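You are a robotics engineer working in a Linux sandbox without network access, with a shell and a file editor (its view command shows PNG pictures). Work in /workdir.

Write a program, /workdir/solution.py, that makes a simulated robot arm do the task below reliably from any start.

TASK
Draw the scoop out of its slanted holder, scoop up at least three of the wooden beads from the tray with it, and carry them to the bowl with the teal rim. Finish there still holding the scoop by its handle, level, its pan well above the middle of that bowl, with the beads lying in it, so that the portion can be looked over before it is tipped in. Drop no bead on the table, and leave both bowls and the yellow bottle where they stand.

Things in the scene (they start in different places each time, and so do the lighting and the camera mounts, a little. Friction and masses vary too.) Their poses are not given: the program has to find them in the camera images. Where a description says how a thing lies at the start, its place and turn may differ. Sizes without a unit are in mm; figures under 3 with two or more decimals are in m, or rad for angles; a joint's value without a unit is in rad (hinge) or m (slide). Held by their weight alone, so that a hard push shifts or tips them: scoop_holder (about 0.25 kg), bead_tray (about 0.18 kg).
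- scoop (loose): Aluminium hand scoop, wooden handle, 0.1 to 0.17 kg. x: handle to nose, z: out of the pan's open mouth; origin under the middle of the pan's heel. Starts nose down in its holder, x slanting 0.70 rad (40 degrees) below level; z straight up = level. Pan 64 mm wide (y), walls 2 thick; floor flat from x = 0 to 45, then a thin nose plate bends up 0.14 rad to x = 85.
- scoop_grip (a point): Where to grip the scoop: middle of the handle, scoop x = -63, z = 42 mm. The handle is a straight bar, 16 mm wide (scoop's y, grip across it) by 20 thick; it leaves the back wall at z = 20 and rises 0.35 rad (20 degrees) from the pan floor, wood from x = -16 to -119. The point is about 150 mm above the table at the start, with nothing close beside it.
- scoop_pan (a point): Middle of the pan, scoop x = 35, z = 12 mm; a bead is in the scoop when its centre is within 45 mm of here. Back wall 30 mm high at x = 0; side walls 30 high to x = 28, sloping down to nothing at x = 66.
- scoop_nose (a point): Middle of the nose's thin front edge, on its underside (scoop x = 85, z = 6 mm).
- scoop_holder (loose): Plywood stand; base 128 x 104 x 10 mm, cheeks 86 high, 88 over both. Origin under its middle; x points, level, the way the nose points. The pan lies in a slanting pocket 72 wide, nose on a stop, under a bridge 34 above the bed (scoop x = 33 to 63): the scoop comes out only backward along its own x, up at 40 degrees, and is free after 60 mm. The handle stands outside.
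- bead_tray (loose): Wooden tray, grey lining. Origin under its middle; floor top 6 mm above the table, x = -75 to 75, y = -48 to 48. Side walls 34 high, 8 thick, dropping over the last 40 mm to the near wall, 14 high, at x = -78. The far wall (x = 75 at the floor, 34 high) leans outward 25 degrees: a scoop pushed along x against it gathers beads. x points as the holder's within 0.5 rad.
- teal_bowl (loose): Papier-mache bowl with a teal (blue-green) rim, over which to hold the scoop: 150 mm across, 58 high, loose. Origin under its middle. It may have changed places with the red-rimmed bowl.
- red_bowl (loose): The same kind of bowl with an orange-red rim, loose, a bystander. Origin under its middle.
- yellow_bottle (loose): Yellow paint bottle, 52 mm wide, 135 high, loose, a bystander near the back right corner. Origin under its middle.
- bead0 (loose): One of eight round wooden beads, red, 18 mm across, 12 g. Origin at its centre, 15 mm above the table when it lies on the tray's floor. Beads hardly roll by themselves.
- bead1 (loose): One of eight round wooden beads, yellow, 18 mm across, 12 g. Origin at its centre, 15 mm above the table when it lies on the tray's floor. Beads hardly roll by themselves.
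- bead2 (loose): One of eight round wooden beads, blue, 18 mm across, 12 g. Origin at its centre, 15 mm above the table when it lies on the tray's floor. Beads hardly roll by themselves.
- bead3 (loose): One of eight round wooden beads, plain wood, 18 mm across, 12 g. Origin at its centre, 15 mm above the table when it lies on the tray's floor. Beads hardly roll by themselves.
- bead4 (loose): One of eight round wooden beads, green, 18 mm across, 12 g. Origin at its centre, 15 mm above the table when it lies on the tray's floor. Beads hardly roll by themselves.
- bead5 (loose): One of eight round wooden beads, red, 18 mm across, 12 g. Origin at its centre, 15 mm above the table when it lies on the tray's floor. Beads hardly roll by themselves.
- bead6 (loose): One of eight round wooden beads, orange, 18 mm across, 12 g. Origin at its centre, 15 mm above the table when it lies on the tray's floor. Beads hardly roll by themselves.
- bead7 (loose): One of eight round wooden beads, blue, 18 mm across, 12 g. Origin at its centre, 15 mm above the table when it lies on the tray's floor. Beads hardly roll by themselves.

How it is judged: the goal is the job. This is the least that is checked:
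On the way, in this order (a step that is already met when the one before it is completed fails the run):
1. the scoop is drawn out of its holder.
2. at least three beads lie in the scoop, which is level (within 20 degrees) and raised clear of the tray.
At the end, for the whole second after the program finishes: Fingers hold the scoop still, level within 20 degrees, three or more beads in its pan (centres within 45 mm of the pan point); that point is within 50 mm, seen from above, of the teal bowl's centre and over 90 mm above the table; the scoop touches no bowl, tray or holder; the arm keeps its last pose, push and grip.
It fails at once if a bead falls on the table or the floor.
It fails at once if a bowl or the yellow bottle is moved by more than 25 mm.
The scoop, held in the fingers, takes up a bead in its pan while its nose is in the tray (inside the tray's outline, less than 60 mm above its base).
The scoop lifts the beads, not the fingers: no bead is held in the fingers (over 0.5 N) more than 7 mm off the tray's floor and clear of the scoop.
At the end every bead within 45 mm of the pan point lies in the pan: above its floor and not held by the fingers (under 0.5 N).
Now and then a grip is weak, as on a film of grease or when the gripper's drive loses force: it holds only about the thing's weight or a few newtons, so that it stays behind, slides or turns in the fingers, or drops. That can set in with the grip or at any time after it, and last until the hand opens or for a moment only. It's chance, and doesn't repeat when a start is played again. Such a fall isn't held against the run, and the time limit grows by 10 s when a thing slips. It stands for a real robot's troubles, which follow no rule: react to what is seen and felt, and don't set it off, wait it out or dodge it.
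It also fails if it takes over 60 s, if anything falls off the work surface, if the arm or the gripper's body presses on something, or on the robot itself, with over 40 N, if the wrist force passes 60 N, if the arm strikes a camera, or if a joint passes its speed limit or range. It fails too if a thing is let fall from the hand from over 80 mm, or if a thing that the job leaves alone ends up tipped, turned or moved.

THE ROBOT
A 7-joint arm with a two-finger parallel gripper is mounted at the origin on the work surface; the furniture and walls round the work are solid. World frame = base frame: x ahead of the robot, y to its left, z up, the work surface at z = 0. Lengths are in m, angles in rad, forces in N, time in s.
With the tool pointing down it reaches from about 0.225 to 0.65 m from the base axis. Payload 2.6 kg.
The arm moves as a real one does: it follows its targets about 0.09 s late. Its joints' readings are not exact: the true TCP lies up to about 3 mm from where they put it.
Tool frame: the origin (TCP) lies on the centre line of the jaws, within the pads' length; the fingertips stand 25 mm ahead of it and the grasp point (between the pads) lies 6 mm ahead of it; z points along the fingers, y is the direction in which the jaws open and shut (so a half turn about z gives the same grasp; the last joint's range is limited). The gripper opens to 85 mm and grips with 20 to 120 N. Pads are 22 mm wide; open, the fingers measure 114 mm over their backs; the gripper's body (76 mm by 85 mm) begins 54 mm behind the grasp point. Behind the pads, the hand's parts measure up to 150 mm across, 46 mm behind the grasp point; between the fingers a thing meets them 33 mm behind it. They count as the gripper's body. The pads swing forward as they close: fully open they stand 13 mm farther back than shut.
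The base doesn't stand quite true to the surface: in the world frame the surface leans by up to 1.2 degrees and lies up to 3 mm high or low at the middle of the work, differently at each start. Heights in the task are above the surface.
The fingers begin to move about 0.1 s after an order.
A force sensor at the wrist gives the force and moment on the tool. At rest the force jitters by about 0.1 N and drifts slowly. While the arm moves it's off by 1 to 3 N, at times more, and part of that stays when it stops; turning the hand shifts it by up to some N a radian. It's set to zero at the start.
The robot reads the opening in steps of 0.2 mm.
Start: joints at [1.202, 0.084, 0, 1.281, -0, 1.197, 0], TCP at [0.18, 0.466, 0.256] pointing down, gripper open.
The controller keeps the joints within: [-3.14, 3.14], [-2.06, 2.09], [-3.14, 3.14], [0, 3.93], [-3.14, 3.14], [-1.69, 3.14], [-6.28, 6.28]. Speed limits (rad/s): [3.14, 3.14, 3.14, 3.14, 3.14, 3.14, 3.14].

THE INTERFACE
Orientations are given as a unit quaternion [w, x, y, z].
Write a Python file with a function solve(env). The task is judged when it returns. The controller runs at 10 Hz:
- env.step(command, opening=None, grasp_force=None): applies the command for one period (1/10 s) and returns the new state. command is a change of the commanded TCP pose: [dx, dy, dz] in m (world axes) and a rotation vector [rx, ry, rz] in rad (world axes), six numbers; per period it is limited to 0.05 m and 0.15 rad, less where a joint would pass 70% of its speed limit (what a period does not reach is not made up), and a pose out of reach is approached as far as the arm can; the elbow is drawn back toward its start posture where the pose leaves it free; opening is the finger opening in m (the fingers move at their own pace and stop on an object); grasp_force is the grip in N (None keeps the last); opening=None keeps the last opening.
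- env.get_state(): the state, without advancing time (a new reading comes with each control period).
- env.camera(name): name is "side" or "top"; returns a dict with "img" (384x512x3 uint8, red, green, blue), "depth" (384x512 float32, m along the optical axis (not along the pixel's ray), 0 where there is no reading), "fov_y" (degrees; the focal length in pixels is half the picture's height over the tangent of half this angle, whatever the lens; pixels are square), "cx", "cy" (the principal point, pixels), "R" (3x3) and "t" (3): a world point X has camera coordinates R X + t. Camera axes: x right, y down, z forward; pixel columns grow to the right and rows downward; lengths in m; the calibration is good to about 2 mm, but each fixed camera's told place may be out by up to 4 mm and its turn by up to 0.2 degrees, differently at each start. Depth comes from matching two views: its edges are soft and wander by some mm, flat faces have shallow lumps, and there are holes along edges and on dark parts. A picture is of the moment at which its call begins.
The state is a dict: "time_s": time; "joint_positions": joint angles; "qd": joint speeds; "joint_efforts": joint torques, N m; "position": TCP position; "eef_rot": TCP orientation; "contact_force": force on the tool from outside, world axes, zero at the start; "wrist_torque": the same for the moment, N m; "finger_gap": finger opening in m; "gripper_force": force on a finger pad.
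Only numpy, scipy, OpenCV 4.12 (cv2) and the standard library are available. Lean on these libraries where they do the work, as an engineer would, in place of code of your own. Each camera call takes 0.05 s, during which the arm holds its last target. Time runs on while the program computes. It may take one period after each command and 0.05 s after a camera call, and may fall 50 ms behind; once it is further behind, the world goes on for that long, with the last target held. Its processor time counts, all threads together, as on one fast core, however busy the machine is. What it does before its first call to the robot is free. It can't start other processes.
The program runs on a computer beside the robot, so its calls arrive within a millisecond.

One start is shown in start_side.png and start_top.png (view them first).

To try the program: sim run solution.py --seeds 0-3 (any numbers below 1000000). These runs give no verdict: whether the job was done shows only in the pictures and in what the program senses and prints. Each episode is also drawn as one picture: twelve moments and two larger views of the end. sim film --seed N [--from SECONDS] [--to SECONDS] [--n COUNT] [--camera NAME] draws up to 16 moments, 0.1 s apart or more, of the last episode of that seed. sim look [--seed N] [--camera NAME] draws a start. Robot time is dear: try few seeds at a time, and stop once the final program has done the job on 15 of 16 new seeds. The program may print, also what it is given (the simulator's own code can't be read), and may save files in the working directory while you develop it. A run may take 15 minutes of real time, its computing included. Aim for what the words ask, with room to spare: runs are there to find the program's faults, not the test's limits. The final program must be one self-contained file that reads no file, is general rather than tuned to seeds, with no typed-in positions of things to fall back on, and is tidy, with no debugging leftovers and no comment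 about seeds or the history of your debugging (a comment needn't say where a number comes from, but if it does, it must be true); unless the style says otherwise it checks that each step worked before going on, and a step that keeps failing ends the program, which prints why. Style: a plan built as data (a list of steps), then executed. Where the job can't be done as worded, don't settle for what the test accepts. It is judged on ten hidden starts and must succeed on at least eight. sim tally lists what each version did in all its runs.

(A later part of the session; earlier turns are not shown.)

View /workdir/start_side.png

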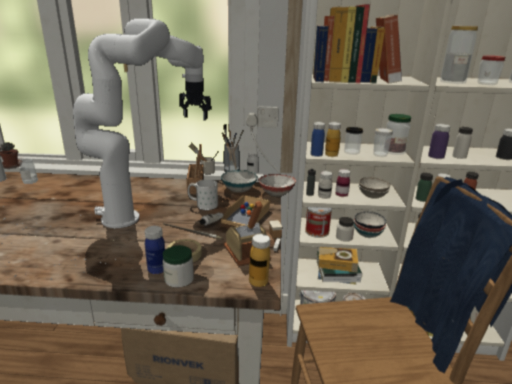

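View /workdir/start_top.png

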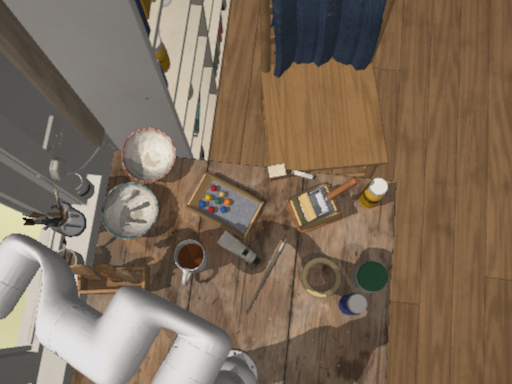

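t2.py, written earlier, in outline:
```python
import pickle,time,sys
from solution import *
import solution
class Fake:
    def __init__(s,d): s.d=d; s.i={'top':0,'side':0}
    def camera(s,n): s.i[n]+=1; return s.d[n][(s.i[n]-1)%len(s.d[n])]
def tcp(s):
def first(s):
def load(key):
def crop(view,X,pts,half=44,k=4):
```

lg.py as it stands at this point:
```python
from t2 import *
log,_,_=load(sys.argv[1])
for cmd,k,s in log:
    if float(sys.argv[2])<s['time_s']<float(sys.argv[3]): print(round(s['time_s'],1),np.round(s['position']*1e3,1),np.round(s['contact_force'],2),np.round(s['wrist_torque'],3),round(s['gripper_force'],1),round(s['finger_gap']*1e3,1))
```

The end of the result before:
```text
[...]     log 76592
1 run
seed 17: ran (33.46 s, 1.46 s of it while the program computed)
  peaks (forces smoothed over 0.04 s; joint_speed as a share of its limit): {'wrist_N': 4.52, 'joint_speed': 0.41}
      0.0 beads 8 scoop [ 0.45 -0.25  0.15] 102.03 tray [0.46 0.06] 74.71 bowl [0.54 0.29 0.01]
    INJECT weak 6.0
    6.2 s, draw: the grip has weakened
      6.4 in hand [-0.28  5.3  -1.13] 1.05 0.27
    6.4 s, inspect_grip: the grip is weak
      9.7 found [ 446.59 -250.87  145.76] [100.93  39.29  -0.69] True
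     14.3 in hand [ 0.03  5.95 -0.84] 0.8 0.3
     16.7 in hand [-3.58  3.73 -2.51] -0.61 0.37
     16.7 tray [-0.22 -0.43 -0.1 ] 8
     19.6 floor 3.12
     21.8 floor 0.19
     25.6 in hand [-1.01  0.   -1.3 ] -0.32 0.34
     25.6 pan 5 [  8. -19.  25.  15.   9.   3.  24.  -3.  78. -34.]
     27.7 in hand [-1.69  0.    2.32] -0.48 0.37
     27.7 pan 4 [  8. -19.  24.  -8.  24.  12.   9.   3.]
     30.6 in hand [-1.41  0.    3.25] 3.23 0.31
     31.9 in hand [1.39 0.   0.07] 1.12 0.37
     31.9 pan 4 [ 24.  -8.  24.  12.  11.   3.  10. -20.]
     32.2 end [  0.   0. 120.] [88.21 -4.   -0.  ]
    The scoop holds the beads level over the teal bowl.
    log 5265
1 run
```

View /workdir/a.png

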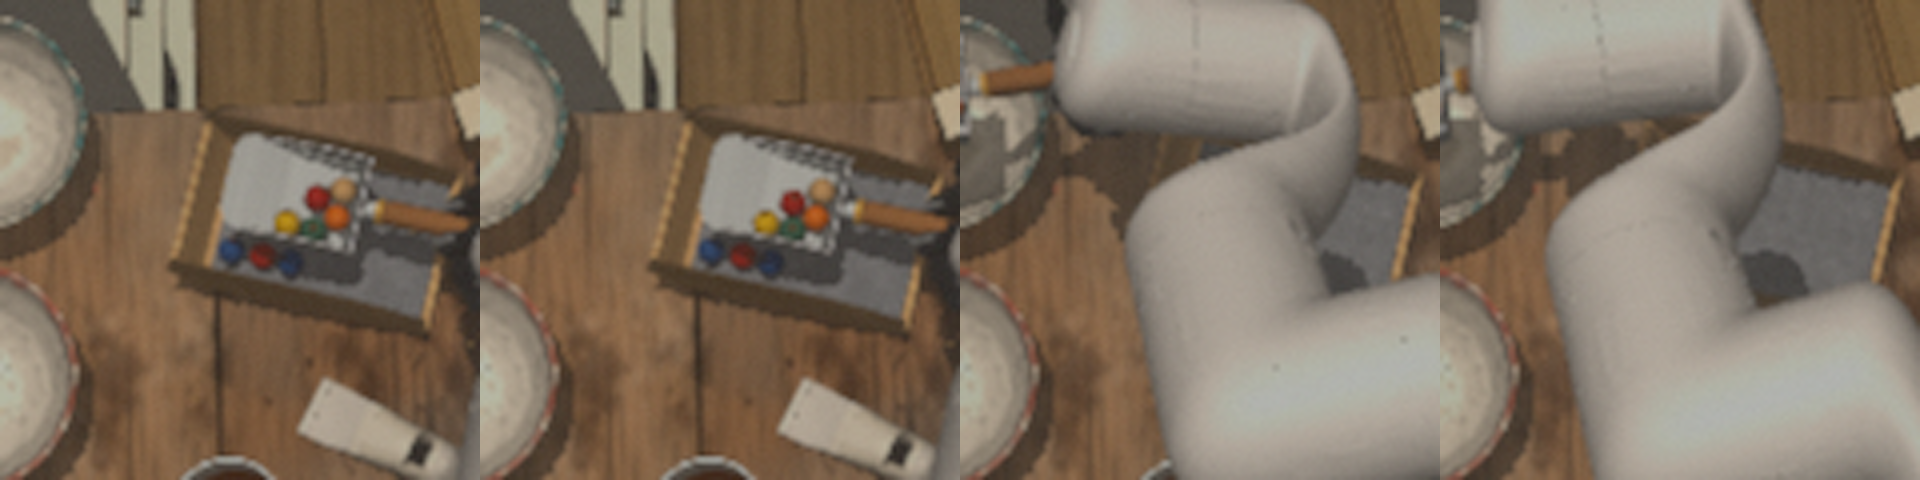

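```bash
cd /workdir; python3 - <<'E'
from t2 import *
ims=[]
for key,ts in ((5876,(7.7,11.3,34.3)),(76592,(11.4,56.5,57.7))):
  log,cams,f=load(key); s=Scene(f); first(s)
  for n,st,c in cams[6::2]:
    s.look()
    if min(abs(st['time_s']-t) for t in ts)<0.15:
        E=tcp(st)@inv(GRASP)
        if st['finger_gap']>.03: T=s.find_loose_scoop(E)
        else:
            p,sup=s.find_scoop_in_hand(E,st['time_s']>20,False); T=scoop_poses(E@pose(GRIP),p[None])[0]; print(p,sup,scoop_support(s.views,np.array([E,T]),PAN_POINTS))
        ims.append(overlay(s,T,s.beads_in_pan(T)))
cv2.imwrite('a.png',np.hstack(ims))
E
python3 lg.py 5876 5 8.5
```

View /workdir/a.png

```text
[-0.005  0.004 -0.021  0.    -0.237 -0.   ] 0.26182395332442243 [-0.005  0.266]
[-0.01   0.    -0.009  0.    -0.063  0.   ] 0.2864528022786143 [0.2   0.207]
[-0.018  0.     0.008  0.    -0.007  0.   ] 0.23489386045320323 [0.154 0.242]
[-0.016  0.     0.007  0.    -0.016  0.   ] 0.2017265569903025 [0.17  0.224]
5.1 [ 451.1 -234.5  151.4] [ 0.62 -0.22  0.23] [ 0.196 -0.131  0.065] 0.2 28.7
5.2 [ 451.2 -234.4  151.6] [-1.11 -0.02  2.76] [ 0.06   0.222 -0.017] 50.6 14.2
5.3 [ 451.1 -234.5  151.7] [-0.44  0.38  1.54] [0.18  0.063 0.005] 97.9 12.5
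5.4 [ 451.1 -234.4  151.7] [-0.71  0.46  1.95] [ 0.163  0.093 -0.001] 97.5 12.5
5.5 [ 451.1 -234.4  151.6] [-0.15 -0.19  0.23] [ 0.136 -0.052  0.073] 12.5 15.5
5.6 [ 451.1 -234.4  151.5] [-0.17 -0.04  0.25] [ 0.147 -0.048  0.061] 7.0 15.8
5.7 [ 451.  -234.4  151.4] [ 0.06 -0.24 -0.33] [ 0.208 -0.072 -0.013] 0.0 29.1
5.8 [ 451.  -234.4  151.4] [-0.11 -0.06 -0.16] [ 0.221 -0.062 -0.008] 0.0 41.6
5.9 [ 451.  -234.4  151.4] [-0.21 -0.07 -0.36] [ 0.199 -0.06  -0.012] 0.0 42.0
6.0 [ 451.  -234.4  151.4] [-0.23 -0.06 -0.33] [ 0.203 -0.068  0.004] 0.0 42.0
6.1 [ 451.  -234.4  151.4] [-0.14 -0.   -0.29] [ 0.225 -0.071  0.01 ] 0.0 28.7
6.2 [ 451.  -234.4  151.4] [-1.25  0.12  2.87] [ 0.016  0.146 -0.025] 50.7 14.2
6.3 [ 451.  -234.4  151.6] [-0.72  0.59  1.17] [ 0.203  0.092 -0.02 ] 97.9 12.5
6.4 [ 451.  -234.4  151.6] [-0.74  0.54  1.08] [ 0.217  0.076 -0.018] 97.9 12.5
6.5 [ 451.  -234.4  151.6] [-0.94  0.25  1.15] [ 0.207  0.045 -0.042] 98.0 12.5
6.6 [ 451.  -234.5  151.7] [ 0.07  1.59 -1.62] [ 0.576 -0.15  -0.005] 97.9 12.5
6.7 [ 450.5 -236.   152.9] [ 0.34  1.28 -1.63] [ 0.494 -0.145  0.025] 97.9 12.5
6.8 [ 449.2 -240.2  156.3] [-0.47  1.77 -2.11] [ 0.502 -0.158  0.008] 98.0 12.5
6.9 [ 447.3 -246.4  161.4] [-0.52  0.54 -1.89] [ 0.296 -0.108  0.002] 98.0 12.5
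7.0 [ 445.  -253.8  167.4] [-0.61  0.85 -1.83] [ 0.286 -0.101  0.024] 98.0 12.5
7.1 [ 442.7 -261.6  174. ] [-0.02  0.79 -1.59] [ 0.288 -0.086  0.016] 98.0 12.5
7.2 [ 440.5 -269.3  180.5] [ 0.51 -0.37 -2.41] [ 0.301 -0.077  0.004] 98.1 12.5
7.3 [ 438.4 -276.3  186.3] [-0.58 -0.62 -1.82] [ 0.276 -0.089  0.013] 98.1 12.5
7.4 [ 436.8 -281.8  191. ] [ 0.01 -0.7  -1.62] [ 0.267 -0.08   0.012] 98.1 12.5
7.5 [ 435.7 -285.4  194.1] [-0.1  -0.19 -1.38] [ 0.273 -0.095  0.004] 98.1 12.5
7.6 [ 435.3 -286.7  195.2] [-0.46 -0.22 -1.94] [ 0.285 -0.08   0.01 ] 98.1 12.5
7.7 [ 435.3 -286.7  195.1] [-0.33  0.15 -1.75] [ 0.282 -0.092 -0.001] 98.1 12.5
8.0 [ 435.4 -286.3  195.2] [-0.76 -0.12 -1.95] [ 0.268 -0.091  0.014] 98.0 12.5
8.1 [ 436.2 -284.2  196.3] [-1.55  0.35 -2.05] [ 0.299 -0.072  0.007] 98.0 12.5
8.2 [ 438.6 -279.6  198.3] [-0.07 -0.41 -1.21] [ 0.34  -0.107  0.006] 98.0 12.5
8.3 [ 441.8 -273.7  200.6] [-0.95  0.47 -3.04] [ 0.397 -0.122  0.003] 98.0 12.5
8.4 [ 444.6 -268.8  202.2] [-0.64  0.38 -2.59] [ 0.438 -0.142  0.018] 98.1 12.5
```

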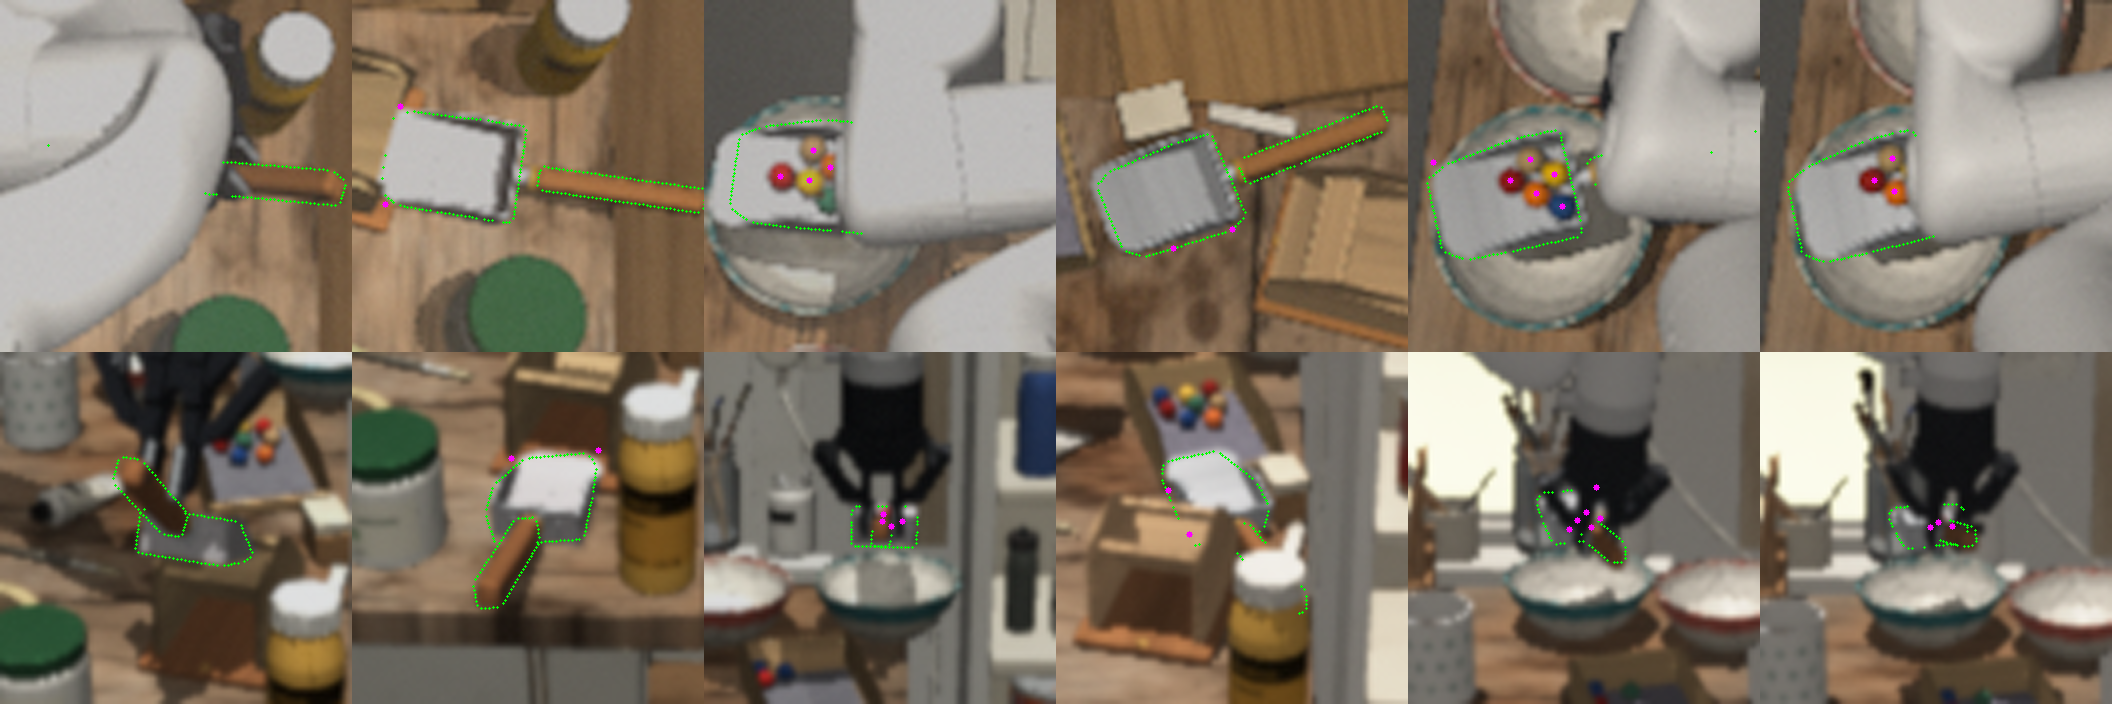

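```bash
cd /workdir; python3 lg.py 5876 2.5 5.3; sim film --seed 15 --from 3.8 --to 5.6 --n 4 --camera side; python3 - <<'E'
import cv2,glob,os,numpy as np
f=max(glob.glob('pics/part*'),key=os.path.getmtime); im=cv2.imread(f); t=[im[r*450:(r+1)*450,c*600:(c+1)*600] for r in (0,1) for c in (0,1)]
cv2.imwrite('a.png',np.hstack([cv2.resize(x[170:340,230:340],None,fx=4,fy=4,interpolation=cv2.INTER_CUBIC) for x in t]))
E
```

View /workdir/a.png

```text
2.6 [405.5 -68.2 290. ] [-1.37 -1.24  0.29] [ 0.156 -0.083  0.029] 0.0 42.0
2.7 [414.4 -91.  276.4] [ 0.99 -0.83 -0.6 ] [ 0.171 -0.094  0.041] 0.0 42.0
2.8 [ 418.7 -101.6  263.3] [-0.37 -0.04 -1.61] [ 0.187 -0.094  0.026] 0.0 42.0
2.9 [ 420.3 -103.9  249.7] [-0.44 -0.02 -0.38] [ 0.201 -0.066 -0.002] 0.0 42.0
3.0 [ 420.3 -103.6  232.6] [-0.03  0.11 -0.98] [ 0.213 -0.075 -0.005] 0.0 42.0
3.1 [ 419.7 -103.4  219.7] [-0.14 -0.69 -1.32] [ 0.233 -0.072 -0.011] 0.0 42.0
3.2 [ 419.7 -103.3  215.3] [-0.16  0.06 -0.97] [ 0.224 -0.082  0.005] 0.0 42.0
3.3 [ 420.  -103.3  215.1] [-0.18  0.02 -0.99] [ 0.2   -0.076 -0.004] 0.0 42.0
3.4 [ 420.3 -103.6  215.2] [-0.17  0.11 -0.23] [ 0.203 -0.072  0.013] 0.0 42.0
3.5 [ 421.  -105.7  214.2] [-0.47  0.55 -0.28] [ 0.236 -0.073  0.009] 0.0 42.0
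3.6 [ 422.3 -110.7  211.8] [-1.32  0.68 -0.35] [ 0.214 -0.063  0.027] 0.0 42.0
3.7 [ 424.1 -118.3  208.1] [-0.98  0.88 -0.6 ] [ 0.208 -0.074 -0.008] 0.0 42.0
3.8 [ 426.3 -127.9  203.4] [-0.82 -0.28 -0.56] [ 0.216 -0.084 -0.017] 0.0 42.0
3.9 [ 428.9 -139.2  197.9] [-0.24  0.38 -1.13] [ 0.212 -0.078  0.006] 0.0 42.0
4.0 [ 431.7 -151.5  191.9] [-0.39 -1.05  0.39] [ 0.219 -0.075  0.014] 0.0 42.0
4.1 [ 434.7 -164.4  185.6] [-0.91  0.05 -0.72] [ 0.198 -0.071  0.02 ] 0.0 42.0
4.2 [ 437.7 -177.5  179.2] [-0.67  0.2  -1.01] [ 0.207 -0.06   0.002] 0.0 42.0
4.3 [ 440.6 -190.3  173. ] [-0.74 -0.   -0.21] [ 0.212 -0.074  0.013] 0.0 42.0
4.4 [ 443.4 -202.3  167.1] [-0.    0.1  -0.21] [ 0.216 -0.075  0.006] 0.0 42.0
4.5 [ 445.9 -213.   161.9] [-0.03 -0.45  0.6 ] [ 0.225 -0.043 -0.004] 0.2 42.0
4.6 [ 447.9 -222.   157.5] [-0.51 -0.38 -0.67] [ 0.239 -0.062  0.001] 0.1 42.0
4.7 [ 449.5 -228.7  154.2] [-1.21  1.91  3.69] [ 0.108  0.113 -0.12 ] 2.0 42.0
4.8 [ 450.6 -233.   152.5] [ 0.52 -0.03 -0.58] [ 0.195 -0.077  0.012] 0.0 42.0
4.9 [ 450.7 -234.6  151.4] [ 0.4  -0.12 -0.33] [ 0.201 -0.065 -0.002] 0.0 42.0
5.0 [ 450.8 -234.6  151.3] [-0.01 -0.   -0.6 ] [ 0.222 -0.073 -0.009] 0.0 42.0
5.1 [ 451.1 -234.5  151.4] [ 0.62 -0.22  0.23] [ 0.196 -0.131  0.065] 0.2 28.7
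5.2 [ 451.2 -234.4  151.6] [-1.11 -0.02  2.76] [ 0.06   0.222 -0.017] 50.6 14.2
5.3 [ 451.1 -234.5  151.7] [-0.44  0.38  1.54] [0.18  0.063 0.005] 97.9 12.5
picture: /workdir/pics/part_6_15.png
```

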